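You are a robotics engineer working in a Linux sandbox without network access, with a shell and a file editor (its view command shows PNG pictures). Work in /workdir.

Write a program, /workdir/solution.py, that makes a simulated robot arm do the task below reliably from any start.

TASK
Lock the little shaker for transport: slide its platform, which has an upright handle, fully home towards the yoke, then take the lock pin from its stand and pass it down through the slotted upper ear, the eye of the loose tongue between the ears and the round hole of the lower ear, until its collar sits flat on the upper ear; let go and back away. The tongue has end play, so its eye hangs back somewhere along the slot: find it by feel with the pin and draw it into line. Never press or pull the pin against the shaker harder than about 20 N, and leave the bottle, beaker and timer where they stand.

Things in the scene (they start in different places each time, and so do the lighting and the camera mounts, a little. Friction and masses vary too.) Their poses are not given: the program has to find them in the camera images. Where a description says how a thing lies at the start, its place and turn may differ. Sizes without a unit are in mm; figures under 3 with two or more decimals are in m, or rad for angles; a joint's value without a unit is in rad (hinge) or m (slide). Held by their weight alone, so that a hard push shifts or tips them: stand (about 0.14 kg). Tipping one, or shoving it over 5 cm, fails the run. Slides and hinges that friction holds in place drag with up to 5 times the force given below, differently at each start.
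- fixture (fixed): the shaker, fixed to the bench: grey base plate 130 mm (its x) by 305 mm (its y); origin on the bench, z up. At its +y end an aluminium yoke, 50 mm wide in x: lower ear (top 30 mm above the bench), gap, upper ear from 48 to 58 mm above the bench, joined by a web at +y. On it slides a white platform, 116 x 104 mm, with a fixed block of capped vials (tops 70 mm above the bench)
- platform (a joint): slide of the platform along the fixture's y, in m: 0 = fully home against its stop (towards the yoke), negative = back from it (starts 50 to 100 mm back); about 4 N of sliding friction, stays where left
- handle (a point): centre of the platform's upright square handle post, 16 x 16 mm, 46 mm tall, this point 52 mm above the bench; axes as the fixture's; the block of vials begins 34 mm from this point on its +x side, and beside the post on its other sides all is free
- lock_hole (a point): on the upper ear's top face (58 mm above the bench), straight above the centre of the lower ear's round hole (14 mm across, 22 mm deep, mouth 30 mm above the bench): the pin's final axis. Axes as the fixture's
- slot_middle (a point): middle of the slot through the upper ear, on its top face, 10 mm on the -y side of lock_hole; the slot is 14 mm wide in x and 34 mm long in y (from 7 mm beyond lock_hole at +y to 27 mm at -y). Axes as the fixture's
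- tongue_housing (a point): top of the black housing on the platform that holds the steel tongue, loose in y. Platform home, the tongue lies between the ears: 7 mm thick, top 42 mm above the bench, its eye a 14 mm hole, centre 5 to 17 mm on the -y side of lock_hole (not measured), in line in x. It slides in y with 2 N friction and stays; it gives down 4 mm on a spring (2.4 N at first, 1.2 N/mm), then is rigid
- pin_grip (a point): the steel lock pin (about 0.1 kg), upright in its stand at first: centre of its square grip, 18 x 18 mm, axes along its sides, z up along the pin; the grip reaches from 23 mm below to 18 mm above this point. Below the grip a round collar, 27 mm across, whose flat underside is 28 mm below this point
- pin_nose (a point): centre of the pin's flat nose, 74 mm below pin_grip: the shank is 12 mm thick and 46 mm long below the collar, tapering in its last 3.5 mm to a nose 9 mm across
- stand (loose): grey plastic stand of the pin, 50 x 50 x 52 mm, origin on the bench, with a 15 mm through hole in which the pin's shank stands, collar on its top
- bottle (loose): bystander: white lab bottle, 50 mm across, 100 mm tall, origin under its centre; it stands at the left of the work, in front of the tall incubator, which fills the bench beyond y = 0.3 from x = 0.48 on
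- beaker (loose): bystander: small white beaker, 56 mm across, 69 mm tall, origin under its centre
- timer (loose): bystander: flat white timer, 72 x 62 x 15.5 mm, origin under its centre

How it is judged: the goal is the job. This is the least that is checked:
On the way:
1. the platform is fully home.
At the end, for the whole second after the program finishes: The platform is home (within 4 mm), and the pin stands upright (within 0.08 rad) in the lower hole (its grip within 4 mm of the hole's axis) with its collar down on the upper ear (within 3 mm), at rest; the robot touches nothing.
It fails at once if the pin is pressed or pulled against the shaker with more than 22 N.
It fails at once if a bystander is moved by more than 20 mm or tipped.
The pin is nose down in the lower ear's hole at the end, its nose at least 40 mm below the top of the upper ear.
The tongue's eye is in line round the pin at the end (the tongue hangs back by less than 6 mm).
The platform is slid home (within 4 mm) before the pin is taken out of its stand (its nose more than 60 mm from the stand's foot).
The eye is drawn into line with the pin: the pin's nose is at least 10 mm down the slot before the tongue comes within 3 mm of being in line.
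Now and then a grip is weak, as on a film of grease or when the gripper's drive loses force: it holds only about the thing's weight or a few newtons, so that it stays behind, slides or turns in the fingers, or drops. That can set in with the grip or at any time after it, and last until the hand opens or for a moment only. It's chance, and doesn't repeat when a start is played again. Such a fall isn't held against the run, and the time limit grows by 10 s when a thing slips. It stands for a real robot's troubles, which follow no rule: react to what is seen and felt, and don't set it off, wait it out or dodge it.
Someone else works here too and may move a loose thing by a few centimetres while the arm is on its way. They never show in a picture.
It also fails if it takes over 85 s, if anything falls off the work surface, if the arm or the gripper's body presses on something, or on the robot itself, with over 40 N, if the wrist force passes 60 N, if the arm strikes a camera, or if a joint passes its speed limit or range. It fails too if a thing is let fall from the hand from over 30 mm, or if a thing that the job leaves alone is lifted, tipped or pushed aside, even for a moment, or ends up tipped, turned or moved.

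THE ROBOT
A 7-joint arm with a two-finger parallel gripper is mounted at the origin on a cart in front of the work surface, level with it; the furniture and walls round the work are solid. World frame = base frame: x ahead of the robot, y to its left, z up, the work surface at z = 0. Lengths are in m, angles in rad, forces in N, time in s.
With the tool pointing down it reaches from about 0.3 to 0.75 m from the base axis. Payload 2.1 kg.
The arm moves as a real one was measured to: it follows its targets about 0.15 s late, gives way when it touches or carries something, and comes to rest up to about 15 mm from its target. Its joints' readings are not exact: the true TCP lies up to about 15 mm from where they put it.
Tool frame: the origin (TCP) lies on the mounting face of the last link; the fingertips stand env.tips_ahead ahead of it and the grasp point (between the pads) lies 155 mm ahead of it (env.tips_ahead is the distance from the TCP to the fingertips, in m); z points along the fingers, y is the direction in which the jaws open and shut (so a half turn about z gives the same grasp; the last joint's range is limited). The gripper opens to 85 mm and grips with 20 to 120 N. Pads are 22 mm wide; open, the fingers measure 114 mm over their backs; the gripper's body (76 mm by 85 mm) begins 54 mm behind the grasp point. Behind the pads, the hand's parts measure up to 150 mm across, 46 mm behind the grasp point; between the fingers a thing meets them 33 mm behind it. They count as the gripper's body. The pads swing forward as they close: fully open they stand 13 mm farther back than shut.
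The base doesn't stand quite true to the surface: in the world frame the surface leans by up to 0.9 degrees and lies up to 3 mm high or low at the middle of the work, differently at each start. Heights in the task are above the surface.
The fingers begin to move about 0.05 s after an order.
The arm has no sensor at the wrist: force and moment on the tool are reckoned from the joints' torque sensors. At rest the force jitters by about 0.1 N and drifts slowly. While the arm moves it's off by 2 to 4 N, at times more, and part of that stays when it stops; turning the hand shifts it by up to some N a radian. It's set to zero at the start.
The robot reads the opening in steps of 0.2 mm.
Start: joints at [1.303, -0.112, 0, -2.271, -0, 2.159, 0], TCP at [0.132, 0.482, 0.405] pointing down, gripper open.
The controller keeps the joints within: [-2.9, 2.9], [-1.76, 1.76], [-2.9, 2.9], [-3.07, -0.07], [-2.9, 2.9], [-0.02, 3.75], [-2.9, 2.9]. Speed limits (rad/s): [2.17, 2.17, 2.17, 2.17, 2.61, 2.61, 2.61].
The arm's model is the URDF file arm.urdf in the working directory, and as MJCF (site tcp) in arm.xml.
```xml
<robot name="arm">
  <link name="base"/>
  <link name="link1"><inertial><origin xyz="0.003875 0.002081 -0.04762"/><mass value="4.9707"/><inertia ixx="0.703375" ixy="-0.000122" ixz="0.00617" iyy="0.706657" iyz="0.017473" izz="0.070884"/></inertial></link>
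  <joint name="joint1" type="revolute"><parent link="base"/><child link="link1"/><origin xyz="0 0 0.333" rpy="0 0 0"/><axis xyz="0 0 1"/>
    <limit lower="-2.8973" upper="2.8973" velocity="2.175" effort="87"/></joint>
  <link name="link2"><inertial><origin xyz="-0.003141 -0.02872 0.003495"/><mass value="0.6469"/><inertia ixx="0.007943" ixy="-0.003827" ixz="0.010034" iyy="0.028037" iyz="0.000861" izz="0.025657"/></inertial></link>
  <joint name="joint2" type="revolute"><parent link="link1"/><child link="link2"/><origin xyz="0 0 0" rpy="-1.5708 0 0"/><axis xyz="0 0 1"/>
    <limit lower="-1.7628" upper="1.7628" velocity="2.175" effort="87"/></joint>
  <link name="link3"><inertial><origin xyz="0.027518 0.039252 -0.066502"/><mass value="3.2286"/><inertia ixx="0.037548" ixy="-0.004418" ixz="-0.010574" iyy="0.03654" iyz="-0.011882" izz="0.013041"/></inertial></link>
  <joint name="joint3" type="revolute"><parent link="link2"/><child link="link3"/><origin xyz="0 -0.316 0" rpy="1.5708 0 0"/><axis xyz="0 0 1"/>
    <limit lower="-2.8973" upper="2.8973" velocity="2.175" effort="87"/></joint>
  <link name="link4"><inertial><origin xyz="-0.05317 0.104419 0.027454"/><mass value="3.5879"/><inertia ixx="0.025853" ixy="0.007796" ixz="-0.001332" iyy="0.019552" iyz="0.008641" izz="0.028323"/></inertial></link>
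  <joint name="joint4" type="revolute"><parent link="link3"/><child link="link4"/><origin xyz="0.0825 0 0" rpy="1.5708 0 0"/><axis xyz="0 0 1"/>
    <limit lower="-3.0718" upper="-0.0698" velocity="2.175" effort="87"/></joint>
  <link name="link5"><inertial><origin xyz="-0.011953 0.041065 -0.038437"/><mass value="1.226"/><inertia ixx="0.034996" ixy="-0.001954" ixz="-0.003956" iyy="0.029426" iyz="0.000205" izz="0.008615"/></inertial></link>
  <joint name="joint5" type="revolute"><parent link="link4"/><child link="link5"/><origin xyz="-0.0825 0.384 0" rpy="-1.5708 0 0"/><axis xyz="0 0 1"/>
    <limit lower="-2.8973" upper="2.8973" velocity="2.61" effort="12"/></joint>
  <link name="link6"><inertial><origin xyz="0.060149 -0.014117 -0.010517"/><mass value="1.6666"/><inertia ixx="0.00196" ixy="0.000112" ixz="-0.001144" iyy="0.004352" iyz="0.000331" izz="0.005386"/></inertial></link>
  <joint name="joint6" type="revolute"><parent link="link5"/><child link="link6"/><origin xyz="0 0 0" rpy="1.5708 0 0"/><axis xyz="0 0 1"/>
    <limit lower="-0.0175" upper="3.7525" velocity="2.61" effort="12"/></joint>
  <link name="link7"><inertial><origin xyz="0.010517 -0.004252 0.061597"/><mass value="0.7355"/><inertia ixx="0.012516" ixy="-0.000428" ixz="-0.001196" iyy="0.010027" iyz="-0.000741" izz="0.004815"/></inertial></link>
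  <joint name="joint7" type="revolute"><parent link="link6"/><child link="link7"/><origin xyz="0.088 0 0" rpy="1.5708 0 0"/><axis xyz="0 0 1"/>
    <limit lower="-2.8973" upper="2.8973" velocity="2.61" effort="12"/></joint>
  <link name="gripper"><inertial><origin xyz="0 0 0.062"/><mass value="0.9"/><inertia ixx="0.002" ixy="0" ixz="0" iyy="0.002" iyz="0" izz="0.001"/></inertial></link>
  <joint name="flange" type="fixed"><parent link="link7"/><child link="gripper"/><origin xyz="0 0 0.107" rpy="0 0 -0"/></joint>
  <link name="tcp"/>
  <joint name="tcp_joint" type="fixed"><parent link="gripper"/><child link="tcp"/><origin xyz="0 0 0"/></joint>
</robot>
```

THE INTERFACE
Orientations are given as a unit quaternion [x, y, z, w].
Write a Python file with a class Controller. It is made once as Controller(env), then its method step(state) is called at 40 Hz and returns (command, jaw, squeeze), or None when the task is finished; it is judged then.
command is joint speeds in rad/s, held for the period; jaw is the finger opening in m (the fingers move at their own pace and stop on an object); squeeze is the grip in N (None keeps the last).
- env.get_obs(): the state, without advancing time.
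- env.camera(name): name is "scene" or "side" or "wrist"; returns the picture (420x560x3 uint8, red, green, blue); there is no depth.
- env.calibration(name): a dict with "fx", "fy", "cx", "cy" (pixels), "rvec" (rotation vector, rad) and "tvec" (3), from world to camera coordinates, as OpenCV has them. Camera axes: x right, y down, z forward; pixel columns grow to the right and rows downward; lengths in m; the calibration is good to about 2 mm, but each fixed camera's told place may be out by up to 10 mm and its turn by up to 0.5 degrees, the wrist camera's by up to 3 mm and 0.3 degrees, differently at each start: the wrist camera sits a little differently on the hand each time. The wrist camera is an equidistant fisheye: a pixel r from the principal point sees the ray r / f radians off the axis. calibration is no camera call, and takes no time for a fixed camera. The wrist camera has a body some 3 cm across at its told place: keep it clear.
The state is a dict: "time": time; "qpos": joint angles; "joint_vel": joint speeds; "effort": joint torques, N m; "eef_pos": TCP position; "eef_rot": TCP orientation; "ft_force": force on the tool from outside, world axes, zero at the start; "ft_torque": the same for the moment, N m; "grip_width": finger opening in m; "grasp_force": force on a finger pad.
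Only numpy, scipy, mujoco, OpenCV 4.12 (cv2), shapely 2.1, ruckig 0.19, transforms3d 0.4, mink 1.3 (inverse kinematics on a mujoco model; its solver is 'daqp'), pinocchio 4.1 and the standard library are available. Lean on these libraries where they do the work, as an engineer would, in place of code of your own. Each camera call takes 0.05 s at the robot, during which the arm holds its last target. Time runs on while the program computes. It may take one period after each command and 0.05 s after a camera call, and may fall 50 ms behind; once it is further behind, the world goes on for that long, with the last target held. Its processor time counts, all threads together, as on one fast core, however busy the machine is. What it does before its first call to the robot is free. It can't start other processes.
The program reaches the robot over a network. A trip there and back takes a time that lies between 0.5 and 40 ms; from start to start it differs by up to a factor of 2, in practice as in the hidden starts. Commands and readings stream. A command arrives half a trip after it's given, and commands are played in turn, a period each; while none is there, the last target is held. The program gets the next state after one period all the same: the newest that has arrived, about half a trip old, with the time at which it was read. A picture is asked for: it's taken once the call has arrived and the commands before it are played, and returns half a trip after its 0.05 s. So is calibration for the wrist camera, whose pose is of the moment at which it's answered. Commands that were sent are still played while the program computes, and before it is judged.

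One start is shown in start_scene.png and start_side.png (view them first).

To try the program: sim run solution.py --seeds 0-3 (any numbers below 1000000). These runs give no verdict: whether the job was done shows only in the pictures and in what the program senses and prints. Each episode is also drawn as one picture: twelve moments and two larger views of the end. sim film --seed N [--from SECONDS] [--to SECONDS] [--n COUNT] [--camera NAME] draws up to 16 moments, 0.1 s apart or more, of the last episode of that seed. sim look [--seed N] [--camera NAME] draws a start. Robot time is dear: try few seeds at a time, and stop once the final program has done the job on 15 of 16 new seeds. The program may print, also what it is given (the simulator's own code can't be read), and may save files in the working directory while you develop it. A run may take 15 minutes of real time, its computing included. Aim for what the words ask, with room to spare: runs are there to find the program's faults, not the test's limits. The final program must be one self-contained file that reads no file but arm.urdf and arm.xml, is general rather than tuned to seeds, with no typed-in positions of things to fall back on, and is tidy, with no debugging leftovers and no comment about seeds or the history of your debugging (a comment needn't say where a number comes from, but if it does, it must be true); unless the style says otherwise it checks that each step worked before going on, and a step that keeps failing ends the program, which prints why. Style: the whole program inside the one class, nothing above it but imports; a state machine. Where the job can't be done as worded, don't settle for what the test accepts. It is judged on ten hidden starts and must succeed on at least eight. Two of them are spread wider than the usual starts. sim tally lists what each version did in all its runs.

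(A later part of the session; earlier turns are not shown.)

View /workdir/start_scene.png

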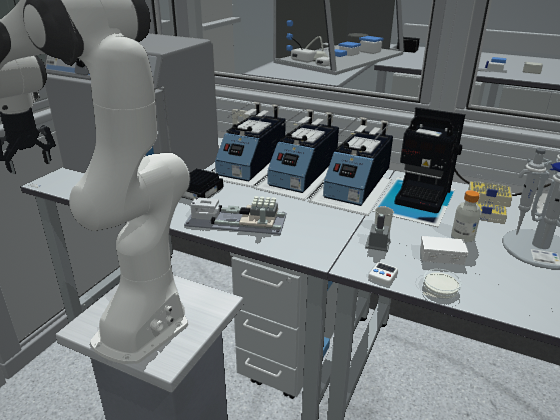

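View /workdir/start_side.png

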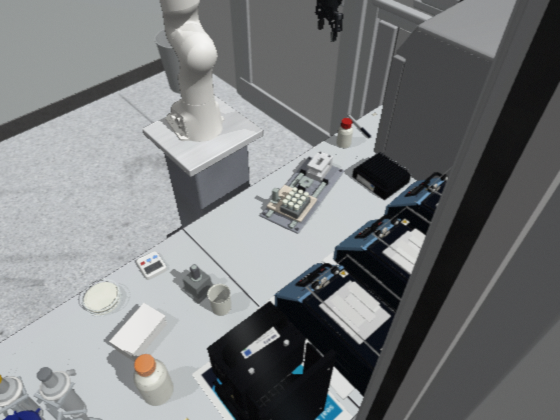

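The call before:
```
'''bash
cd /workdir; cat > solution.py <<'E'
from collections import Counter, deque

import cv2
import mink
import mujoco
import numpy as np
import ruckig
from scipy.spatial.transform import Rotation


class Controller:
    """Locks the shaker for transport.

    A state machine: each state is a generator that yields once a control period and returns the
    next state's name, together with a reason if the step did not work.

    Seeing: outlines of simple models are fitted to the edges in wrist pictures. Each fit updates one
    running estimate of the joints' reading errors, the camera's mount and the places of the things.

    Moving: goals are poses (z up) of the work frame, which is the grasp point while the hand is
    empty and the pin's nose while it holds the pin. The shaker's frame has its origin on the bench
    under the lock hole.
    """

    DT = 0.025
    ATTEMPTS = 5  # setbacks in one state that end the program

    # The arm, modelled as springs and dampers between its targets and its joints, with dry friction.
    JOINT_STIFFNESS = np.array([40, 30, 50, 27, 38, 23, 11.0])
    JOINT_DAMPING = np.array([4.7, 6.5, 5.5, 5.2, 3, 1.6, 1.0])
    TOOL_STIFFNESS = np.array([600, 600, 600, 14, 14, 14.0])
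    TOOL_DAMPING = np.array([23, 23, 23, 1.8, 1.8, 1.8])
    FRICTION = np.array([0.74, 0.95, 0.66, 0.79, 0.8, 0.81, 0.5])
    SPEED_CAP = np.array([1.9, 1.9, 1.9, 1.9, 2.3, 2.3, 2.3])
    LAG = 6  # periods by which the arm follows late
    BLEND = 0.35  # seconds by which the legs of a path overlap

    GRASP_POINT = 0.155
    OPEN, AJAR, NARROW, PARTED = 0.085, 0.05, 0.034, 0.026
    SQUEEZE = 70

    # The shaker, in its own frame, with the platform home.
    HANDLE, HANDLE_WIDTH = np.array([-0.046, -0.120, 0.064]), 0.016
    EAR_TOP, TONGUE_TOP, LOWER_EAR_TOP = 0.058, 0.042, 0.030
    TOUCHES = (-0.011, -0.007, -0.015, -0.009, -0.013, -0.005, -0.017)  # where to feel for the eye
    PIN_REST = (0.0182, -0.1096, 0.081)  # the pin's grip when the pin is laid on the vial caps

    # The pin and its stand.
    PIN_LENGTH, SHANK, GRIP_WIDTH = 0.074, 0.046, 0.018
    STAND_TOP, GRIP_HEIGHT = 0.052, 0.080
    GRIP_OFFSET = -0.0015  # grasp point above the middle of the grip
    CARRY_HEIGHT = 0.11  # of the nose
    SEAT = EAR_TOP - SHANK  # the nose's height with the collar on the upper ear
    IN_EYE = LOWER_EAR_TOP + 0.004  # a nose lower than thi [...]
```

        if not self.search_stand(self.survey, self.WORK_AREA, 4):
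            return "find_stand", "the stand with the pin is not to be seen"
        return "reach_pin"

    def reach_pin(self):
        """Hovers over the pin, then goes down round it, looking each time in case the stand has been moved."""
        self.jaw = self.AJAR
        hover = 0.05
        for height, leeway in ((hover, 0.005), (0, 0.0015)):
            for _ in range(3):
                if height:
                    yield from self.move(self.over_pin(height), 0.3)
                elif not (yield from self.move(self.over_pin(0), 0.07, guard=6)):
                    yield from self.rise(hover)
                    return "reach_pin", "the fingers met something on the way down"
                yield from self.settle(0.003 if height else 0.001)
                shot = yield from self.snap()
                if not self.track_stand(shot):
                    yield from self.rise(0.06)
                    return "find_stand", "the stand with the pin is no longer there"
                error = np.linalg.inv(self.over_pin(height)) @ self.actual()
                miss = np.hypot(*error[:2, 3])
                if miss < leeway and abs(error[1, 0]) < 0.12:
                    break
                if miss > 0.008 and not height:
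                    yield from self.rise(hover)
                    return "reach_pin", "the stand has been moved"
        return "lift_pin"

    def lift_pin(self):
        """Grips the pin and checks the hold while the shank is still in the stand."""
        yield from self.close()
        if not self.grip_is_firm(self.GRIP_WIDTH):
            yield from self.let_go(0.05)
            return "reach_pin", "the pin is not firmly gripped"
        self.take_pin()
        yield from self.rise(0.03, 0.06)
        grip = yield from self.check_pin()
        if grip == "firm":
            return "carry_pin"
        if grip == "slipped":
            yield from self.press(self.STAND_TOP - self.SHANK, 4, guided=True)
            yield from self.relax()
        yield from self.let_go(0.05)
        self.put_pin_in_stand()
        return "reach_pin", "the pin slipped as it was lifted"

    def carry_pin(self):
        raised = self.pose((0, 0, self.CARRY_HEIGHT - self.nose()[2])) @ self.reference()
        yield from self.travel([(raised, 0.15), (self.over_slot(self.TOUCHES[self.touch], self.CARRY_HEIGHT), 0.35)])
        return "aim_pin"

    # ------------------------------------------------------------------ states: locking

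    def aim_pin(self):
        """Lines the nose up over the slot in two stages, from pictures that show both."""
        for clearance, speed in ((0.008, 0.06), (0.004, 0.04)):
            if (yield from self.check_pin(self.MACHINE)) == "lost":
                return "find_loose_pin", "the pin has dropped"
            goal = self.over_slot(self.TOUCHES[self.touch], self.EAR_TOP + clearance)
            if not (yield from self.move(goal, speed, guard=5)):
                yield from self.rise(0.015, 0.06)
                return "aim_pin", "the pin touched something too early"
        return "feel_for_eye"

    def feel_for_eye(self):
        """One touch through the slot: the nose stops on the tongue, or passes through its eye."""
        yield from self.settle(0.0008, 0.8)
        yield from self.press(self.LOWER_EAR_TOP, 7)
        yield from self.relax()
        grip = yield from self.check_pin()
        depth = self.nose()[2]
        if grip == "lost":
            return "find_loose_pin", "the pin has dropped"
        if depth > self.EAR_TOP - 0.006:
            yield from self.rise(0.012, 0.04)
            return "aim_pin", "the pin missed the slot"
        if grip == "slipped":
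            return "renew_grip", "the pin has slipped in the fingers"
        if depth < self.IN_EYE:
            return "draw_eye"
        self.touch = (self.touch + 1) % len(self.TOUCHES)
        if self.touch == 0:
            return "next_touch", "the eye was not found anywhere along the slot"
        return "next_touch"

    def next_touch(self):
        """Lifts the nose clear of the tongue, so as not to drag it, and moves along the slot."""
        height = self.TONGUE_TOP + 0.004
        yield from self.move(self.over_slot(self.nose()[1], height), 0.04)
        yield from self.wait_for(lambda: self.nose()[2] > height - 0.002, 1.0)
        yield from self.move(self.over_slot(self.TOUCHES[self.touch], height), 0.03)
        return "feel_for_eye"

    def renew_grip(self):
        """Takes a new grip while the pin stands on its nose in the slot, kept upright by the parted fingers."""
        _, y, depth = self.nose()
        yield from self.set_jaw(self.PARTED)
        self.tool = self.grasp
        yield from self.move(self.over_slot(y, depth + self.PIN_LENGTH + self.GRIP_OFFSET + 0.003), 0.04, guard=5)
        yield from self.settle(0.001)
        yield from self.close()
        self.forget(self.PIN, (0, 0, -self.GRIP_OFFSET - 0.003, 0, 0, 0), self.SLIPPED_DOUBT)
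        if (yield from self.check_pin()) == "lost":
            return "find_loose_pin", "the pin was not caught again"
        self.slipped = False
        depth = self.nose()[2]
        return "seat_pin" if depth < self.IN_HOLE else "draw_eye" if depth < self.IN_EYE else "next_touch"

    def draw_eye(self):
        """Draws the tongue along with the nose just above the lower ear; a little farther after each refusal."""
        across, along, _ = self.places()["shaker"][:3, :3].T
        yield from self.move(self.over_slot(self.nose()[1], self.LOWER_EAR_TOP + 0.0015), 0.02)
        self.soft = np.outer(across, across)
        for _ in range(int(5 / self.DT)):
            left = 0.0008 * self.setbacks["seat_pin"] - self.nose()[1]
            if left < 0.0002 or np.linalg.norm(self.force()) > 14 or not self.grip_is_firm(self.GRIP_WIDTH):
                break
            yield from self.creep(along * np.clip(1.5 * left, 0.003, 0.01))
        yield from self.relax()
        if not self.grip_is_firm(self.GRIP_WIDTH):
            return "renew_grip", "the grip has gone weak"
        return "seat_pin"

    def seat_pin(self):
        yield from self.press(self.SEAT - 0.006, 7, guided=True)
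        yield from self.relax()
        grip = yield from self.check_pin()
        depth = self.nose()[2]
        if grip == "lost" or depth < self.SEAT + 0.002:
            return "check_lock"
        if grip == "slipped":
            return "renew_grip", "the pin slipped on its way down"
        if depth < self.IN_HOLE:
            return "seat_pin", "the pin sticks in the lower hole"
        return "draw_eye", "the pin does not enter the lower hole"

    def check_lock(self):
        """Lets go, backs away and looks at the result."""
        yield from self.let_go(0.08)
        shot = yield from self.snap()
        self.holder = "bench"
        self.update(shot, self.MACHINE)
        seen = self.best_of(shot, ("pin",), [self.guess_in_slot(0, self.SEAT, 0)], (2, 4), 0.35)
        if not (seen and self.pin_is_seated()):
            return "find_loose_pin", "the pin is not seen seated"
        if self.x[self.SLIDE][0] < -0.003:
            return "stop", "the platform has come away from its stop"
        return "done"

    # ------------------------------------------------------------------ states: a fallen pin goes back into its stand

    def find_loose_pin(self):
        """Takes the survey picture again and looks for the pin where it differs."""
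        self.jaw, self.tool = max(self.jaw, self.NARROW), self.grasp
        yield from self.rise(max(0.18 - self.nose()[2], 0), 0.2)
        self.jaw, self.holder = self.OPEN, "stand"
        yield from self.swing(self.survey["q"])
        yield from self.wait_for(lambda: np.abs(self.obs["qpos"] - self.q_ref).max() < 0.002, 1.0)
        shot = yield from self.snap()
        self.update(shot, self.MACHINE)
        if self.track_stand(shot):
            return "reach_pin"
        self.holder = "bench"
        if not self.search_loose_pin(shot):
            return "find_loose_pin", "the pin is not to be seen"
        return "reach_loose_pin"

    def reach_loose_pin(self):
        self.lean = 0
        for self.flip in (0, 1):
            q = self.joints_for(self.at_loose_pin(0.11))
            if q is not None:
                break
        else:
            return "stop", "the fallen pin lies out of the hand's reach"
        yield from self.swing(q)
        shot = yield from self.snap()
        if not self.track_loose_pin(shot):
            return "find_loose_pin", "the pin is not where it was seen"
        if self.pin_is_seated():
            return "done"
        self.jaw = self.NARROW
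        yield from self.move(self.at_loose_pin(0.04), 0.1, guard=5)
        shot = yield from self.snap()
        self.best_of(shot, ("pin",), [[], [(self.PIN, self.x[self.PIN], self.LYING_DOUBT)]], (3, 7), 0.35)
        yield from self.move(self.at_loose_pin(0.02), 0.06, guard=5)
        return "lift_loose_pin"

    def lift_loose_pin(self):
        yield from self.move(self.at_loose_pin(0), 0.025, guard=4)
        yield from self.settle(0.0015, 0.5)
        yield from self.close()
        if not self.grip_is_firm(self.GRIP_WIDTH):
            yield from self.set_jaw(self.NARROW)
            return "find_loose_pin", "the fallen pin is not firmly gripped"
        axis = self.places()["pin"][:3, 2]
        way_out = axis if axis[2] > np.cos(self.PICK_LEAN) else np.array([0, 0, 1])
        self.take_pin()
        self.mark_free()
        for _ in range(int(1 / self.DT)):
            if np.linalg.norm(self.force()) > 12:
                yield from self.relax()
                return "stop", "the fallen pin is caught"
            yield from self.creep(0.04 * way_out)
        if (yield from self.check_pin()) == "lost":
            return "find_loose_pin", "the pin has dropped"
        yield from self.rise(max(0.125 - self.nose()[2], 0), 0.2)
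        return "turn_grip" if abs(self.x[self.PIN][4]) > 1.2 else "stow_pin"

    def turn_grip(self):
        """Lays the pin on the vial caps, where the hand has room to lean over towards the pin's top end."""
        self.tool = self.grasp @ self.pose(self.x[self.PIN][:3])
        self.flip, self.lean = int(self.x[self.PIN][4] < 0), self.PICK_LEAN
        rest = self.places()["platform"] @ self.pose(self.PIN_REST, (0, 0, np.pi * (self.flip - 0.5)))
        q = self.joints_for(self.pose((0, 0, 0.045)) @ rest)
        if q is None:
            return "stop", "the vial caps are out of reach with the pin held this way"
        yield from self.swing(q)
        if not self.holds_something():
            return "find_loose_pin", "the pin has dropped"
        yield from self.move(self.pose((0, 0, 0.015)) @ rest, 0.1, guard=5)
        yield from self.move(self.pose((0, 0, -0.003)) @ rest, 0.02, guard=3)
        yield from self.set_jaw(self.NARROW)
        self.holder, self.tool = "bench", self.grasp
        grip = (np.linalg.inv(self.places()["bench"]) @ rest)[:3, 3]
        self.forget(self.PIN, (*grip, self.x[self.SHAKER][2] - np.pi / 2, self.LYING, 0), self.LYING_DOUBT)
        yield from self.move(self.at_loose_pin(0.01), 0.12)
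        shot = yield from self.snap()
        if not self.best_of(shot, ("pin",), [[]], (2, 4, 7), 0.3):
            return "find_loose_pin", "the pin did not stay on the vial caps"
        return "lift_loose_pin"

    def stow_pin(self):
        """Turns the pin upright, the hand leaning to the robot's left, and lowers it into the stand."""
        slant = self.x[self.PIN][4]
        yaw = (-np.sign(slant) * np.pi / 2 if abs(slant) > 0.3 else 0) - self.x[self.STAND][2]

        def over(height):
            return self.places()["stand"] @ self.pose((0, 0, self.STAND_TOP + height), (0, 0, yaw))

        if self.joints_for(over(0)) is None:
            return "stop", "the stand is out of reach with the pin held this way"
        yield from self.travel([(over(0.07), 0.25), (over(0.012), 0.12)])
        if (yield from self.check_pin(("stand",))) == "lost":
            return "find_loose_pin", "the pin has dropped"
        yield from self.move(over(0.005), 0.06)
        yield from self.settle(0.001)
        yield from self.press(self.STAND_TOP - self.SHANK, 4, guided=True)
        yield from self.relax()
        if self.nose()[2] > self.STAND_TOP - self.SHANK + 0.02:
            yield from self.rise(0.04, 0.08)
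            return "stow_pin", "the pin does not go into its stand"
        yield from self.let_go(0.06)
        self.put_pin_in_stand()
        yield from self.move(self.over_pin(0.07), 0.2)
        return "reach_pin"

    # ------------------------------------------------------------------ goals

    def over_handle(self, height):
        return self.places()["platform"] @ self.pose(self.HANDLE + (0, 0, height))

    def over_pin(self, height):
        """Over the standing pin, square to its grip, at the quarter turn that suits the arm."""
        places = self.places()
        pin = np.linalg.inv(places["bench"]) @ places["pin"]
        yaw = np.arctan2(pin[1, 0], pin[0, 0])
        now = np.arctan2(*self.reference()[[1, 0], 0])
        near = now + self.quarter(yaw - now)
        yaw = near if -1.1 < near < 0.7 else self.quarter(yaw + 0.2) - 0.2
        return places["bench"] @ self.pose(pin[:3, 3] + (0, 0, height + self.GRIP_OFFSET), (0, 0, yaw))

    def at_loose_pin(self, gap):
        """The hand's pose `gap` short of a loose pin: along it if it stands, across its grip if it lies."""
        x, y, z, heading, tilt, roll = self.x[self.PIN]
        if tilt < 0:
            heading, tilt = heading + np.pi, -tilt
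        pin = self.places()["bench"] @ self.turned((x, y, max(z, 0.01)), "ZYZ", (heading, tilt, self.quarter(roll)))
        slant = tilt - self.lean if tilt > self.PICK_LEAN else 0
        pad_corner = 0.0184 * np.sin(slant) + 0.011 * abs(np.cos(slant))  # how far it reaches below the grasp point
        offset = (0.006 - pad_corner, 0, 0) if slant else (0, 0, 0)
        return pin @ self.turned(offset, "YZX", (-slant, self.flip * np.pi, 0)) @ self.pose((0, 0, gap))

    def over_slot(self, y, height):
        return self.places()["shaker"] @ self.pose((0, y, height))

    def nose(self):
        """Where the work frame is, in the shaker's frame."""
        return (np.linalg.inv(self.places()["shaker"]) @ self.actual())[:3, 3]

    # ------------------------------------------------------------------ kinematics

    @staticmethod
    def pose(point=(0, 0, 0), rotvec=(0, 0, 0)):
        T = np.eye(4)
        T[:3, :3], T[:3, 3] = cv2.Rodrigues(np.array(rotvec, float))[0], point
        return T

    @staticmethod
    def turned(point, axes, angles):
        T = np.eye(4)
        T[:3, :3], T[:3, 3] = Rotation.from_euler(axes, angles).as_matrix(), point
        return T

    @staticmethod
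    def apply(T, points):
        return points @ T[:3, :3].T + T[:3, 3]

    @staticmethod
    def quarter(angle):
        """What is left of an angle after whole quarter turns."""
        return (angle + np.pi / 4) % (np.pi / 2) - np.pi / 4

    def flange(self, q):
        self.data.qpos[:] = q
        mujoco.mj_kinematics(self.model, self.data)
        T = np.eye(4)
        T[:3, :3], T[:3, 3] = self.data.site_xmat[0].reshape(3, 3), self.data.site_xpos[0]
        return T

    def jacobian(self, q, point):
        at = self.apply(self.flange(q), np.asarray(point, float))
        mujoco.mj_comPos(self.model, self.data)
        J = np.zeros((6, 7))
        mujoco.mj_jac(self.model, self.data, J[:3], J[3:], at, self.model.site_bodyid[0])
        return J

    def work_pose(self, q):
        return self.flange(q + self.x[self.OFFSETS]) @ self.tool

    def reference(self):
        return self.work_pose(self.q_ref)

    def actual(self):
        return self.work_pose(self.obs["qpos"])

    def solve(self, goal, q, rounds):
        """Joint readings, near q, that put the work frame at the goal."""
        self.ik.update(q + self.x[self.OFFSETS])
        self.tool_task.set_target(mink.SE3.from_matrix(goal @ np.linalg.inv(self.tool)))
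        for _ in range(rounds):
            step = mink.solve_ik(self.ik, [self.tool_task, self.posture_task], 1.0, "daqp",
                                 damping=1e-6, limits=self.ik_limits)
            self.ik.integrate_inplace(step / max(1, np.abs(step).max() / 0.2), 1.0)
        return self.ik.q - self.x[self.OFFSETS]

    def joints_for(self, goal):
        """The nearest elbow-up solution for a goal that may be far away, or None."""
        bearing = np.arctan2(goal[1, 3], goal[0, 3])
        found = [self.solve(goal, np.array([bearing, 0.2, 0, -2.2, 0, 2.4, wrist]), 50) for wrist in (0, -2, 2)]
        found = [q for q in found if np.abs(self.work_pose(q) - goal).max() < 0.003 and abs(q[2]) < 0.8]
        return min(found, key=lambda q: np.abs(q - self.q_ref).sum(), default=None)

    # ------------------------------------------------------------------ motion

    def servo(self):
        """Joint speeds that lead the arm's target ahead of q_ref by what inertia, damping and friction take."""
        speed = (self.q_ref - self.trail[-1]) / self.DT
        self.acceleration += 0.5 * ((speed - self.speed) / self.DT - self.acceleration)
        self.speed = speed
        self.trail.append(self.q_ref)
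        error = self.trail[0] - self.obs["qpos"]
        J = self.jacobian(self.q_ref, self.tool[:3, 3])
        error -= np.linalg.pinv(J)[:, :3] @ self.soft @ J[:3] @ error
        hurry = np.abs(self.trail[-1] - self.trail[0]).max() / 0.02
        self.trim = np.clip(self.trim + 2.2 * self.DT * error / (1 + hurry ** 2), -0.15, 0.15)

        J = self.jacobian(self.q_ref, (0, 0, 0))
        torque = np.zeros(7)
        mujoco.mj_makeM(self.model, self.data)
        mujoco.mj_mulM(self.model, self.data, torque, 0.8 * self.acceleration)
        torque += self.JOINT_DAMPING * speed + J.T @ (self.TOOL_DAMPING * (J @ speed))
        torque += self.FRICTION * np.clip(speed / 0.005 + error / 0.001, -1, 1)
        stiffness = np.diag(self.JOINT_STIFFNESS) + J.T @ (self.TOOL_STIFFNESS[:, None] * J)
        command = (self.q_ref + self.trim + np.linalg.solve(stiffness, torque) - self.q_sent) / self.DT
        command /= max(1, np.abs(command / self.SPEED_CAP).max())
        self.q_sent = self.q_sent + command * self.DT
        return command

    def travel(self, legs, guard=None):
        """Follows straight legs (goal, speed), rounding the corners. False if pushed up by over `guard` N."""
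        self.soft = np.zeros((3, 3))
        start = last = self.reference()
        plan, end = [], 0
        for goal, speed in legs:
            shift = (goal - last)[:3, 3]
            turn = Rotation.from_matrix(goal[:3, :3] @ last[:3, :3].T).as_rotvec()
            length = max(np.linalg.norm(shift), np.linalg.norm(turn) * speed / min(1.1, 8 * speed), 1e-6)
            request, profile = ruckig.InputParameter(1), ruckig.Trajectory(1)
            request.target_position = [length]
            request.max_velocity, request.max_acceleration, request.max_jerk = [speed], [3 * speed], [20 * speed]
            ruckig.Ruckig(1).calculate(request, profile)
            begin = max(end - self.BLEND, 0)
            plan.append((begin, profile, shift / length, turn / length))
            last, end = goal, max(begin + profile.duration, end)
        if guard:
            self.mark_free()
        for i in range(int(end / self.DT) + 1 + (self.LAG if guard else 0)):
            T = start.copy()
            for begin, profile, shift, turn in plan:
                done = profile.at_time(np.clip((i + 1) * self.DT - begin, 0, profile.duration))[0][0]
                T[:3, :3] = cv2.Rodrigues(done * turn)[0] @ T[:3, :3]
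                T[:3, 3] += done * shift
            self.q_ref = self.solve(T, self.q_ref, 2)
            yield
            if guard and self.force()[2] > guard:
                yield from self.relax()
                return False
        return True

    def move(self, goal, speed, guard=None):
        return (yield from self.travel([(goal, speed)], guard))

    def rise(self, height, speed=0.15):
        yield from self.move(self.pose(self.places()["bench"][:3, 2] * height) @ self.reference(), speed)

    def swing(self, q):
        """Moves in joint space, for turns of the hand that may have to go the long way round."""
        self.soft = np.zeros((3, 3))
        request, profile = ruckig.InputParameter(7), ruckig.Trajectory(7)
        request.current_position, request.target_position = self.q_ref, q
        request.max_velocity = [0.8] * 4 + [1.4, 1.4, 1.7]
        request.max_acceleration, request.max_jerk = [2.0] * 4 + [4.0] * 3, [15.0] * 7
        request.synchronization = ruckig.Synchronization.Phase
        ruckig.Ruckig(7).calculate(request, profile)
        for i in range(int(profile.duration / self.DT) + 1):
            self.q_ref = np.array(profile.at_time(min((i + 1) * self.DT, profile.duration))[0])
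            yield

    def creep(self, velocity):
        self.q_ref = self.solve(self.pose(velocity * self.DT) @ self.reference(), self.q_ref, 2)
        yield

    def press(self, floor, limit, guided=False):
        """Lowers the pin slowly until it bears `limit` N or its nose is just above `floor`.

        Guided, the arm also gives way sideways, so that the hole leads the pin.
        """
        up = self.places()["bench"][:3, 2]
        self.mark_free()
        self.soft = np.eye(3) if guided else np.outer(up, up)
        for i in range(int(5 / self.DT)):
            force, left = self.force(), self.nose()[2] - floor
            if force @ up > limit or np.linalg.norm(force) > limit + 5 or left < 0.002:
                break
            yield from self.creep(-up * min(0.018 if left > 0.011 else 0.012, 0.004 * (i + 1)))

    def mark_free(self):
        """Notes the force reading and the servo's trim while nothing is being pushed."""
        self.tare = np.mean(self.forces, 0)
        self.free_trim = self.trim.copy()

    def force(self):
        return np.mean(list(self.forces)[-2:], 0) - self.tare

    def relax(self):
        """Stops where the arm is and takes the load off."""
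        self.soft = np.eye(3)
        self.trim = self.free_trim.copy()
        self.q_ref = np.array(self.obs["qpos"])
        self.trail.extend([self.q_ref] * self.LAG)
        for _ in range(self.LAG + 2):
            yield

    def wait_for(self, condition, patience):
        for i in range(int(patience / self.DT)):
            if i >= self.LAG and condition():
                break
            yield

    def settle(self, tolerance, patience=1.0):
        yield from self.wait_for(
            lambda: np.linalg.norm((self.reference() - self.actual())[:3, 3]) < tolerance, patience)

    # ------------------------------------------------------------------ the hand

    def set_jaw(self, width):
        self.jaw = width
        widths = deque(maxlen=4)
        for i in range(int(2 / self.DT)):
            yield
            widths.append(self.obs["grip_width"])
            if i > 8 and np.ptp(widths) < 0.0003:
                break

    def close(self):
        self.mark_free()
        self.soft = np.eye(3)
        yield from self.set_jaw(0)

    def let_go(self, height):
        yield from self.set_jaw(self.AJAR)
        self.tool = self.grasp
        yield from self.rise(height)

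    def holds_something(self):
        return self.obs["grip_width"] > 0.008

    def grip_is_firm(self, width):
        return abs(self.obs["grip_width"] - width) < 0.003 and self.obs["grasp_force"] > 0.7 * self.SQUEEZE

    def take_pin(self):
        """From now on the pin is reckoned in the hand, centred and squared by the pads."""
        places = self.places()
        pin = np.linalg.inv(places["hand"] @ self.grasp) @ places["pin"]
        self.holder, self.slipped = "hand", False
        self.forget(self.PIN, (pin[0, 3], 0, pin[2, 3], 0, np.arctan2(pin[0, 2], pin[2, 2]), 0), self.HELD_DOUBT)
        self.work_at_nose()

    def put_pin_in_stand(self):
        places = self.places()
        jaws = (np.linalg.inv(places["stand"]) @ places["hand"])[:2, 1]
        self.holder = "stand"
        self.forget(self.PIN, (0, 0, 0, 0, 0, np.arctan2(jaws[1], jaws[0])), self.STANDING_DOUBT)

    def work_at_nose(self):
        x, y, z, _, tilt, _ = self.x[self.PIN]
        self.tool = self.grasp @ self.pose((x, y, z), (0, tilt, 0)) @ self.pose((0, 0, -self.PIN_LENGTH))

    def check_pin(self, also=()):
        """Measures the pin in the hand. Returns "firm", "slipped" (at any time in this grip) or "lost"."""
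        shot = yield from self.snap()
        if not self.holds_something():
            return "lost"
        if also:
            self.update(shot, also)
        before = self.x[self.PIN].copy()
        x, cov, unmoved = self.fit(shot, ("pin",), 1.5)
        if not self.best_of(shot, ("pin",), [[(self.PIN, before, self.SLIPPED_DOUBT)]], (4,), 0.44):
            guesses = [[(self.PIN, before + (0, 0, slide, 0, tilt, 0), self.SLIPPED_DOUBT)]
                       for slide in np.arange(0.008, -0.035, -0.008) for tilt in (-0.3, -0.15, 0, 0.15, 0.3)]
            self.best_of(shot, ("pin",), guesses, (4,), max(unmoved + 0.05, 0.35))
        change = np.abs(self.x[self.PIN] - before)
        moved = change[:3].max() > 0.002 or change[4] > 0.035 or unmoved < 0.25
        if not moved:
            self.x, self.cov = x, cov
        self.slipped |= moved or not self.grip_is_firm(self.GRIP_WIDTH)
        self.work_at_nose()
        return "slipped" if self.slipped else "firm"

    # ------------------------------------------------------------------ the estimate

    def places(self, x=None, q=None, width=0):
        """World poses of all frames, for an estimate, joint readings and a finger opening."""
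        x = self.x if x is None else x
        q = self.obs["qpos"] if q is None else q
        height, *lean = x[self.BENCH]
        at = {"hand": self.flange(q + x[self.OFFSETS]),
              "bench": self.pose((0.5, 0, height), (*lean, 0)) @ self.pose((-0.5, 0, 0))}
        at["camera"] = at["hand"] @ self.mount @ self.pose(x[self.MOUNT][:3], x[self.MOUNT][3:])
        for name, part in (("shaker", self.SHAKER), ("stand", self.STAND)):
            at[name] = at["bench"] @ self.pose((*x[part][:2], 0), (0, 0, x[part][2]))
        at["platform"] = at["shaker"] @ self.pose((0, x[self.SLIDE][0], 0))
        tips = self.env.tips_ahead - 0.0572 + np.sqrt(0.0575 ** 2 - (width / 2 - 0.0057) ** 2)  # the pads' arc
        at["left"] = at["hand"] @ self.pose((0, width / 2, tips))
        at["right"] = at["hand"] @ self.pose((0, -width / 2, tips))
        seat = {"stand": self.pose((0, 0, self.GRIP_HEIGHT)), "hand": self.grasp, "bench": np.eye(4)}[self.holder]
        axes = "ZYZ" if self.holder == "bench" else "XYZ"
        at["pin"] = at[self.holder] @ seat @ self.turned(x[self.PIN][:3], axes, x[self.PIN][3:])
        return at

    def forget(self, part, value, doubt):
        """Starts a part of the estimate afresh."""
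        self.x[part] = value
        self.cov[part, :] = self.cov[:, part] = 0
        self.cov[part, part] = np.diag(np.broadcast_to(doubt, self.x[part].shape) ** 2)

    def snap(self):
        """Waits for the arm to stand still and takes a wrist picture."""
        yield from self.wait_for(lambda: np.abs(self.obs["joint_vel"]).max() < 0.015, 1.0)
        before = np.array(self.obs["qpos"])
        picture = self.env.camera("wrist")
        yield
        grey = cv2.cvtColor(picture, cv2.COLOR_RGB2GRAY).astype(np.float32)
        return {"grey": grey, "mask": np.ones_like(grey), "slopes": self.slopes(grey, 0.7),
                "q": (before + self.obs["qpos"]) / 2, "width": self.obs["grip_width"]}

    def best_of(self, shot, groups, guesses, reaches, least=0.42):
        """Takes up the guess that fits the picture best, if it scores over `least`.

        A guess is a list of arguments to forget(); each is fitted with each of the reaches.
        """
        saved, trials = (self.x, self.cov), []
        for guess in guesses:
            self.x, self.cov = saved[0].copy(), saved[1].copy()
            for entry in guess:
                self.forget(*entry)
            trials += [self.fit(shot, groups, reach) for reach in reaches]
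        x, cov, score = max(trials, key=lambda trial: trial[2])
        self.x, self.cov = (x, cov) if score > least else saved
        return score > least

    def update(self, shot, groups):
        """Refines things already found. Older pictures fade, so that the nearest view counts most."""
        fading = np.zeros(len(self.x))
        fading[self.BENCH], fading[self.SHAKER] = (0.0004, 0.001, 0.001), (0.0004, 0.0004, 0.001)
        self.cov += np.diag(fading ** 2)
        return self.best_of(shot, groups, [[]], (2, 6, 10))

    def search_shaker(self, shot):
        guesses = []
        for spot in self.scan(shot, self.PARTS["shaker"], self.WORK_AREA, np.arange(-0.9, 0.9, 0.03), 0.003, 3):
            x = self.x.copy()
            x[self.SHAKER] = spot
            guesses.append([(self.SHAKER, spot, (0.02, 0.02, 0.05)), (self.SLIDE, self.scan_slide(shot, x), 0.005)])
        return self.best_of(shot, self.MACHINE, guesses, (3, 6)) and self.search_slide(shot)

    def search_slide(self, shot):
        self.forget(self.SLIDE, self.scan_slide(shot, self.x), 0.005)
        return self.update(shot, self.MACHINE)

    def search_stand(self, shot, region, count):
        lift = 1000 * self.GRIP_HEIGHT
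        parts = self.PARTS["stand"] + [(*part[:6], part[6] + lift, part[7] + lift) for part in self.PARTS["pin"][:3]]
        spots = self.scan(shot, parts, region, np.arange(-np.pi / 4, np.pi / 4, 0.09), 0.002, count)
        guesses = [[(self.STAND, spot, (0.005, 0.005, 0.08)), (self.PIN, (0, 0, 0, 0, 0, yaw), self.STANDING_DOUBT)]
                   for spot in spots for yaw in (0, -0.5, 0.5)]
        return self.best_of(shot, ("stand", "pin"), guesses, (3,))

    def track_stand(self, shot):
        x, y, _ = self.x[self.STAND]
        return self.search_stand(shot, (x - 0.08, x + 0.08, y - 0.08, y + 0.08), 2)

    def guess_in_slot(self, y, depth, tilt):
        """A guess at a pin that stands in the slot with its nose at (y, depth), leaning along the slot."""
        grip = np.array([0, y + self.PIN_LENGTH * np.sin(tilt), depth + self.PIN_LENGTH * np.cos(tilt)])
        *origin, yaw = self.x[self.SHAKER]
        grip = self.apply(self.pose((*origin, 0), (0, 0, yaw)), grip)
        return [(self.PIN, (*grip, yaw + np.pi / 2, tilt, 0), (0.002, 0.002, 0.003, 0.02, 0.03, 0.1))]

    def guesses_in_slot(self):
        return [self.guess_in_slot(0, self.SEAT, 0)] + [
            self.guess_in_slot(y, self.LOWER_EAR_TOP, tilt) for y in self.TOUCHES[:3] for tilt in (-0.25, 0, 0.25)]

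    def search_loose_pin(self, shot):
        shot, guesses = self.changes(shot), self.guesses_in_slot()
        for z in (10, 30, 55, 80):
            from_above = [("box", 0, -23, 18, -9, 9, 0, z + 2), ("box", 0, -28, -23, -13.4, 13.4, 0, z + 2),
                          ("box", 0, -74, -28, -6, 6, 0, z + 6)]
            for x, y, heading in self.scan(shot, from_above, self.WORK_AREA, np.arange(-np.pi, np.pi, 0.1), 0.002, 3):
                guesses.append([(self.PIN, (x, y, z / 1000, heading, self.LYING, 0), np.multiply(self.LYING_DOUBT, 2))])
        return self.best_of(shot, ("pin",), guesses, (3,), 0.33)

    def track_loose_pin(self, shot):
        """Settles the pin's height, which the survey leaves open, along the survey's line of sight."""
        self.update(shot, self.MACHINE)
        grip, (heading, tilt, _) = np.split(self.x[self.PIN].copy(), 2)
        sight = self.places(q=self.survey["q"])["camera"][:3, 3] - grip
        guesses = [[(self.PIN, (*(grip + sight * (z - grip[2]) / sight[2]), heading, tilt, 0), self.LYING_DOUBT)]
                   for z in np.arange(0.01, 0.09, 0.009) for tilt in (self.LYING, self.LYING - 0.25, self.LYING + 0.2)]
        return self.best_of(shot, ("pin",), self.guesses_in_slot() if abs(tilt) < self.PICK_LEAN else guesses, (6,), 0.35)

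    def pin_is_seated(self):
        places = self.places()
        pin = np.linalg.inv(places["shaker"]) @ places["pin"]
        x, y, z = pin[:3, 3]
        return np.hypot(x, y) < 0.003 and abs(z - self.SEAT - self.PIN_LENGTH) < 0.004 and pin[2, 2] > 0.998

    # ------------------------------------------------------------------ edge matching

    @staticmethod
    def slopes(grey, blur):
        """Brightness gradient (two layers) and brightness."""
        grey = cv2.GaussianBlur(grey, (0, 0), blur)
        return np.dstack([cv2.Sobel(grey, cv2.CV_32F, 1, 0, scale=1 / 8),
                          cv2.Sobel(grey, cv2.CV_32F, 0, 1, scale=1 / 8), grey])

    @staticmethod
    def edge_strength(slopes, across):
        """Near 1 for a clear edge that runs the expected way, in light and in shadow alike."""
        contrast = across / (slopes[..., 2] + 20)
        squareness = across ** 2 / (slopes[..., 0] ** 2 + slopes[..., 1] ** 2 + 1e-6)
        return contrast ** 2 / (contrast ** 2 + 0.025 ** 2) * squareness ** 4

    def changes(self, shot):
        """The picture with only those edges left that the survey, taken from the same pose, does not show."""
        before, now = (cv2.GaussianBlur(grey, (0, 0), 0.8) for grey in (self.survey["grey"], shot["grey"]))
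        window = np.ones((5, 5), np.uint8)
        changed = (now < 0.88 * cv2.erode(before, window) - 2) | (now > 1.12 * cv2.dilate(before, window) + 2)
        changed = cv2.morphologyEx(changed.astype(np.float32), cv2.MORPH_OPEN, np.ones((3, 3), np.uint8))
        mask = cv2.dilate(changed, np.ones((13, 13), np.uint8))
        return {**shot, "mask": mask, "slopes": shot["slopes"] * mask[..., None]}

    def view(self, shot, x):
        """All frames as the camera has them."""
        places = self.places(x, shot["q"], shot["width"])
        back = np.linalg.inv(places["camera"])
        return {name: back @ place for name, place in places.items()}

    def project(self, points):
        off_axis = np.hypot(points[..., 0], points[..., 1]) + 1e-9
        return self.centre + self.focal * (np.arctan2(off_axis, points[..., 2]) / off_axis)[..., None] * points[..., :2]

    def to_image(self, T, points, tangents):
        """Pixels of outline points, and the outline's normals there."""
        pixels = self.project(self.apply(T, points))
        along = self.project(self.apply(T, points + 0.0005 * tangents)) - pixels
        return pixels, along[:, ::-1] * (1, -1) / (np.linalg.norm(along, axis=1, keepdims=True) + 1e-9)

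    @staticmethod
    def outline(parts, eye, spacing):
        """Points and tangents along the parts' edges; on round surfaces, where they appear from `eye`."""
        lines, rows = [], []
        for kind, fillet, *size in parts:
            radius = fillet / 1000
            box = np.reshape(size, (3, 2)) / 1000 + (radius, -radius)
            if kind in ("disc", "rod"):
                middle, radius = np.r_[box[:2].mean(1), 0], np.ptp(box[0]) / 2
                angles = np.linspace(0, 2 * np.pi, max(8, int(2 * np.pi * radius / spacing)), endpoint=False)
                spokes = np.c_[np.cos(angles), np.sin(angles), 0 * angles]
                for z in box[2] if kind == "rod" else box[2, 1:]:
                    rows.append(np.c_[middle + radius * spokes + (0, 0, z), np.cross((0, 0, 1), spokes)])
                sight = (eye - middle)[:2]
                for side in (-1, 1) if kind == "rod" else ():
                    angle = np.arctan2(*sight[::-1]) + side * np.arccos(radius / max(radius, np.hypot(*sight)))
                    lines.append((middle + (radius * np.cos(angle), radius * np.sin(angle), box[2, 0]), 2, np.ptp(box[2])))
            elif kind != "screen":
                for axis, *sides in np.ndindex(3, 2, 2):
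                    others = [(axis + 1) % 3, (axis + 2) % 3]
                    start = box[:, 0].copy()
                    start[others] = box[others, sides]
                    if kind == "rim" and start[2] < box[2, 1]:
                        continue
                    signs = 2 * np.array(sides) - 1
                    sight = (eye - start)[others] * signs
                    bulge = np.abs(sight[::-1]) if sight[0] * sight[1] < 0 else np.ones(2)
                    start[others] += radius * signs * bulge / np.hypot(*bulge)
                    lines.append((start, axis, np.ptp(box[axis])))
        for start, axis, length in lines:
            count, tangent = int(length / spacing), np.eye(3)[axis]
            steps = (np.arange(count) + 0.5) * length / max(count, 1)
            rows.append(np.c_[start + np.outer(steps, tangent), np.tile(tangent, (count, 1))])
        return np.hsplit(np.vstack(rows), 2)

    def hidden(self, view, groups, points):
        """Which of the points (in the camera's frame) lie behind a part of the groups."""
        covered = np.zeros(len(points), bool)
        for group in groups:
            back = np.linalg.inv(view[group])
            eye, rays = back[:3, 3], back[:3, :3] @ points.T + 1e-9
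            for kind, fillet, *size in self.PARTS[group]:
                if kind == "rim":
                    continue
                box = (np.reshape(size, (3, 2)) + np.array([0.3, -0.3]) * (1 + fillet)) / 1000 - eye[:, None]
                low, high = box[:, :1] / rays, box[:, 1:] / rays
                near, far = np.minimum(low, high), np.maximum(low, high)
                if kind in ("disc", "rod"):
                    middle, flat = box[:2].mean(1), rays[0] ** 2 + rays[1] ** 2
                    closest = middle @ rays[:2] / flat
                    half = closest ** 2 - (middle @ middle - np.ptp(box[0]) ** 2 / 4) / flat
                    half = np.sign(half) * np.sqrt(np.abs(half))
                    near[0], far[0] = closest - half, closest + half
                near, far = near.max(0), far.min(0)
                covered |= (near < far) & (near < 1) & (far > 0)
        return covered

    def visible_outline(self, shot, view, group, groups):
        spacing = 0.004 if group in self.MACHINE else 0.0015
        points, tangents = self.outline(self.PARTS[group], np.linalg.inv(view[group])[:3, 3], spacing)
        seen = self.apply(view[group], points)
        pixels = self.project(seen)
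        inside = (pixels > 5).all(1) & (pixels < np.subtract(shot["grey"].shape[::-1], 6)).all(1)
        end_on = np.abs((seen * (tangents @ view[group][:3, :3].T)).sum(1)) > 0.97 * np.linalg.norm(seen, axis=1)
        covers = {"hand", *self.FINGERS, *groups, *(["pin"] if self.holder == "hand" else [])}
        keep = inside & ~end_on & ~self.hidden(view, covers, seen)
        return points[keep], tangents[keep]

    def match(self, shot, pixels, normals, reach):
        """Looks about `reach` pixels along each normal. Gives the offsets to the edges, weights and scores."""
        span = np.ceil(2.5 * reach + 1)
        steps = np.arange(-span, span + 0.1, 0.5, dtype=np.float32)
        normals = normals.astype(np.float32)
        slopes = cv2.remap(shot["slopes"], pixels.astype(np.float32)[:, None] + steps[:, None] * normals[:, None],
                           None, cv2.INTER_CUBIC, borderMode=cv2.BORDER_REPLICATE)
        across = np.abs(slopes[..., 0] * normals[:, :1] + slopes[..., 1] * normals[:, 1:])
        before, here, after = across[:, :-2], across[:, 1:-1], across[:, 2:]
        peaks = (here > before) & (here >= after)
        offsets = steps[1:-1] + 0.25 * peaks * (after - before) / np.maximum(2 * here - before - after, 1e-6)
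        weights = peaks * self.edge_strength(slopes, across)[:, 1:-1] * np.exp(-0.5 * (offsets / reach) ** 2)
        total = weights.sum(1)
        return (weights * offsets).sum(1) / (total + 1e-9), total / (total + 0.3), weights.max(1)

    def fit(self, shot, wanted, reach):
        """Gauss-Newton fit of the estimate to the wanted groups' edges, with a shrinking reach.

        Returns the new estimate, its covariance and a score: roughly the share of the outline that lies
        on edges, held down by the worst group. Open fingers always take part, to keep the mount true.
        """
        groups = tuple(dict.fromkeys(wanted + (self.FINGERS if self.jaw > 0 else ())))
        x, prior = self.x.copy(), np.linalg.inv(self.cov)
        view = self.view(shot, x)
        nudged = [self.view(shot, x + nudge) for nudge in 1e-5 * np.eye(len(x))]
        rates = {g: np.array([(other[g] - view[g])[:3].ravel() for other in nudged]).T / 1e-5 for g in groups}
        for i, reach in enumerate(np.maximum(reach * 0.78 ** np.arange(6 + int(reach)), 0.8)):
            view = self.view(shot, x)
            if i % 5 == 0:
                outlines = {group: self.visible_outline(shot, view, group, groups) for group in groups}
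            information, pull, scores = prior.copy(), prior @ (self.x - x), dict.fromkeys(groups, 0.0)
            for group, (points, tangents) in outlines.items():
                if len(points) < 8:
                    continue
                pixels, normals = self.to_image(view[group], points, tangents)
                offsets, weights, hits = self.match(shot, pixels, normals, reach if group in wanted else 1)
                seen = self.apply(view[group], points)
                gain = ((self.project(seen + 1e-5 * np.eye(3)[:, None]) - pixels) * normals).sum(2).T / 1e-5
                J = (gain[:, :, None] * np.c_[points, np.ones(len(points))][:, None]).reshape(-1, 12) @ rates[group]
                weights = weights / (reach ** 2 + 2)
                information += J.T @ (J * weights[:, None])
                pull += J.T @ (weights * offsets)
                scores[group] = hits.sum() / max(len(hits), 1 if group in self.FINGERS else 110)
            x += np.linalg.solve(information, pull)
        scores = [scores[group] for group in wanted]
        return x, np.linalg.inv(information), min(np.mean(scores), min(scores) + 0.08)

    def scan(self, shot, parts, region, yaws, cell, count):
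        """The `count` best places (x, y, yaw) for the parts on the bench, by the votes of their top edges.

        The picture is redrawn as if seen from straight above, once for each height at which there are edges.
        """
        sharp = [(kind, 0, *size) for kind, _, *size in parts]
        points, tangents = self.outline(sharp, np.array([0, 0, 10.0]), 2.5 * cell)
        tops = np.isclose(points[:, 2:], [part[7] / 1000 for part in parts]).any(1) & (tangents[:, 2] == 0)
        points, tangents = points[tops], tangents[tops]
        margin = int(np.linalg.norm(points[:, :2], axis=1).max() / cell) + 2
        xs, ys = (np.arange(low - margin * cell, high + margin * cell, cell) for low, high in np.reshape(region, (2, 2)))
        grid = np.stack(np.meshgrid(xs, ys, [0.0], indexing="ij"), -1)[:, :, 0]
        bench = self.view(shot, self.x)["bench"]
        grey = cv2.GaussianBlur(shot["grey"], (0, 0), 0.8)
        heights, layers = np.unique(np.round(points[:, 2] / 0.004) * 0.004, return_inverse=True)
        angles = np.arange(12, dtype=np.float32) * np.pi / 12
        maps = []
        for height in heights:
            pixels = self.project(self.apply(bench, grid + (0, 0, height))).astype(np.float32)
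            slopes = self.slopes(cv2.remap(grey, pixels, None, cv2.INTER_LINEAR, borderMode=cv2.BORDER_REPLICATE), 0.5)
            slopes *= cv2.remap(shot["mask"], pixels, None, cv2.INTER_NEAREST)[..., None]
            strengths = [self.edge_strength(slopes, slopes[..., 0] * np.cos(a) - slopes[..., 1] * np.sin(a)) for a in angles]
            maps.append([cv2.GaussianBlur(strength, (0, 0), 0.8) for strength in strengths])
        rows, columns = len(xs) - 2 * margin, len(ys) - 2 * margin
        votes = np.zeros((len(yaws), rows, columns), np.float32)
        for yaw, tally in zip(yaws, votes):
            cells = np.round(self.apply(self.pose(rotvec=(0, 0, yaw)), points)[:, :2] / cell).astype(int) + margin
            bins = np.round((np.arctan2(tangents[:, 1], tangents[:, 0]) + yaw) / angles[1]).astype(int) % len(angles)
            for (i, j), layer, direction in zip(cells, layers, bins):
                tally += maps[layer][direction][i:i + rows, j:j + columns]
        best, spots = votes.max(0), []
        for _ in range(count):
            i, j = np.unravel_index(best.argmax(), best.shape)
            spots.append((xs[i + margin], ys[j + margin], yaws[votes[:, i, j].argmax()]))
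            best[max(i - 4, 0):i + 5, max(j - 4, 0):j + 5] = 0
        return spots
E
sed -i 's/c.slopes(g)/c.slopes(g,.7)/; s/c.visible_outline(v,g,groups)/c.visible_outline(sh,v,g,groups)/' dev/off.py
cat > dev/t10.py <<'E'
from off import *
import glob
for f in sorted(glob.glob('data/r_*'))[4:]:
    D=pickle.load(open(f,'rb')); c=Controller(Env()); s=D['shots'][1]; c.x=s['x0'].copy(); c.cov=s['cov0'].copy(); t=time.time(); ok=c.search_shaker(mk(c,s)); T=time.time()-t
    i=[k for k,s in enumerate(D['shots']) if s['state']=='grip_handle'][0]; c.jaw=.05; ok2=c.update(mk(c,D['shots'][i]),c.MACHINE)
    print(f[-9:-4],ok,ok2,c.x[16:20]*1e3,D['shots'][i]['x'][16:20]*1e3,round(T,2))
for n,i in [('9810',9),('9699',9),('7788',8)]:
    D=load(n); S=D['shots']; c=Controller(Env()); c.survey=mk(c,S[4]); c.x=S[i]['x0'].copy(); c.cov=S[i]['cov0'].copy(); c.holder='bench'; c.obs=dict(qpos=S[i]['q'])
    print(n,c.search_loose_pin(mk(c,S[i])),c.x[23:]*1e3); t=time.time(); print('  ',c.track_loose_pin(mk(c,S[i+1])),c.x[23:]*1e3,time.time()-t)
E
OMP_NUM_THREADS=1 python dev/t10.py
```

```text
Traceback (most recent call last):
  File "/workdir/dev/t10.py", line 4, in <module>
    D=pickle.load(open(f,'rb')); c=Controller(Env()); s=D['shots'][1]; c.x=s['x0'].copy(); c.cov=s['cov0'].copy(); t=time.time(); ok=c.search_shaker(mk(c,s)); T=time.time()-t
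                                                                                                                                     ~~~~~~~~~~~~~~~^^^^^^^^^
  File "/workdir/solution.py", line 842, in search_shaker
    guesses.append([(self.SHAKER, spot, (0.02, 0.02, 0.05)), (self.SLIDE, self.scan_slide(shot, x), 0.005)])
                                                                          ^^^^^^^^^^^^^^^
AttributeError: 'Controller' object has no attribute 'scan_slide'. Did you mean: 'search_slide'?
```

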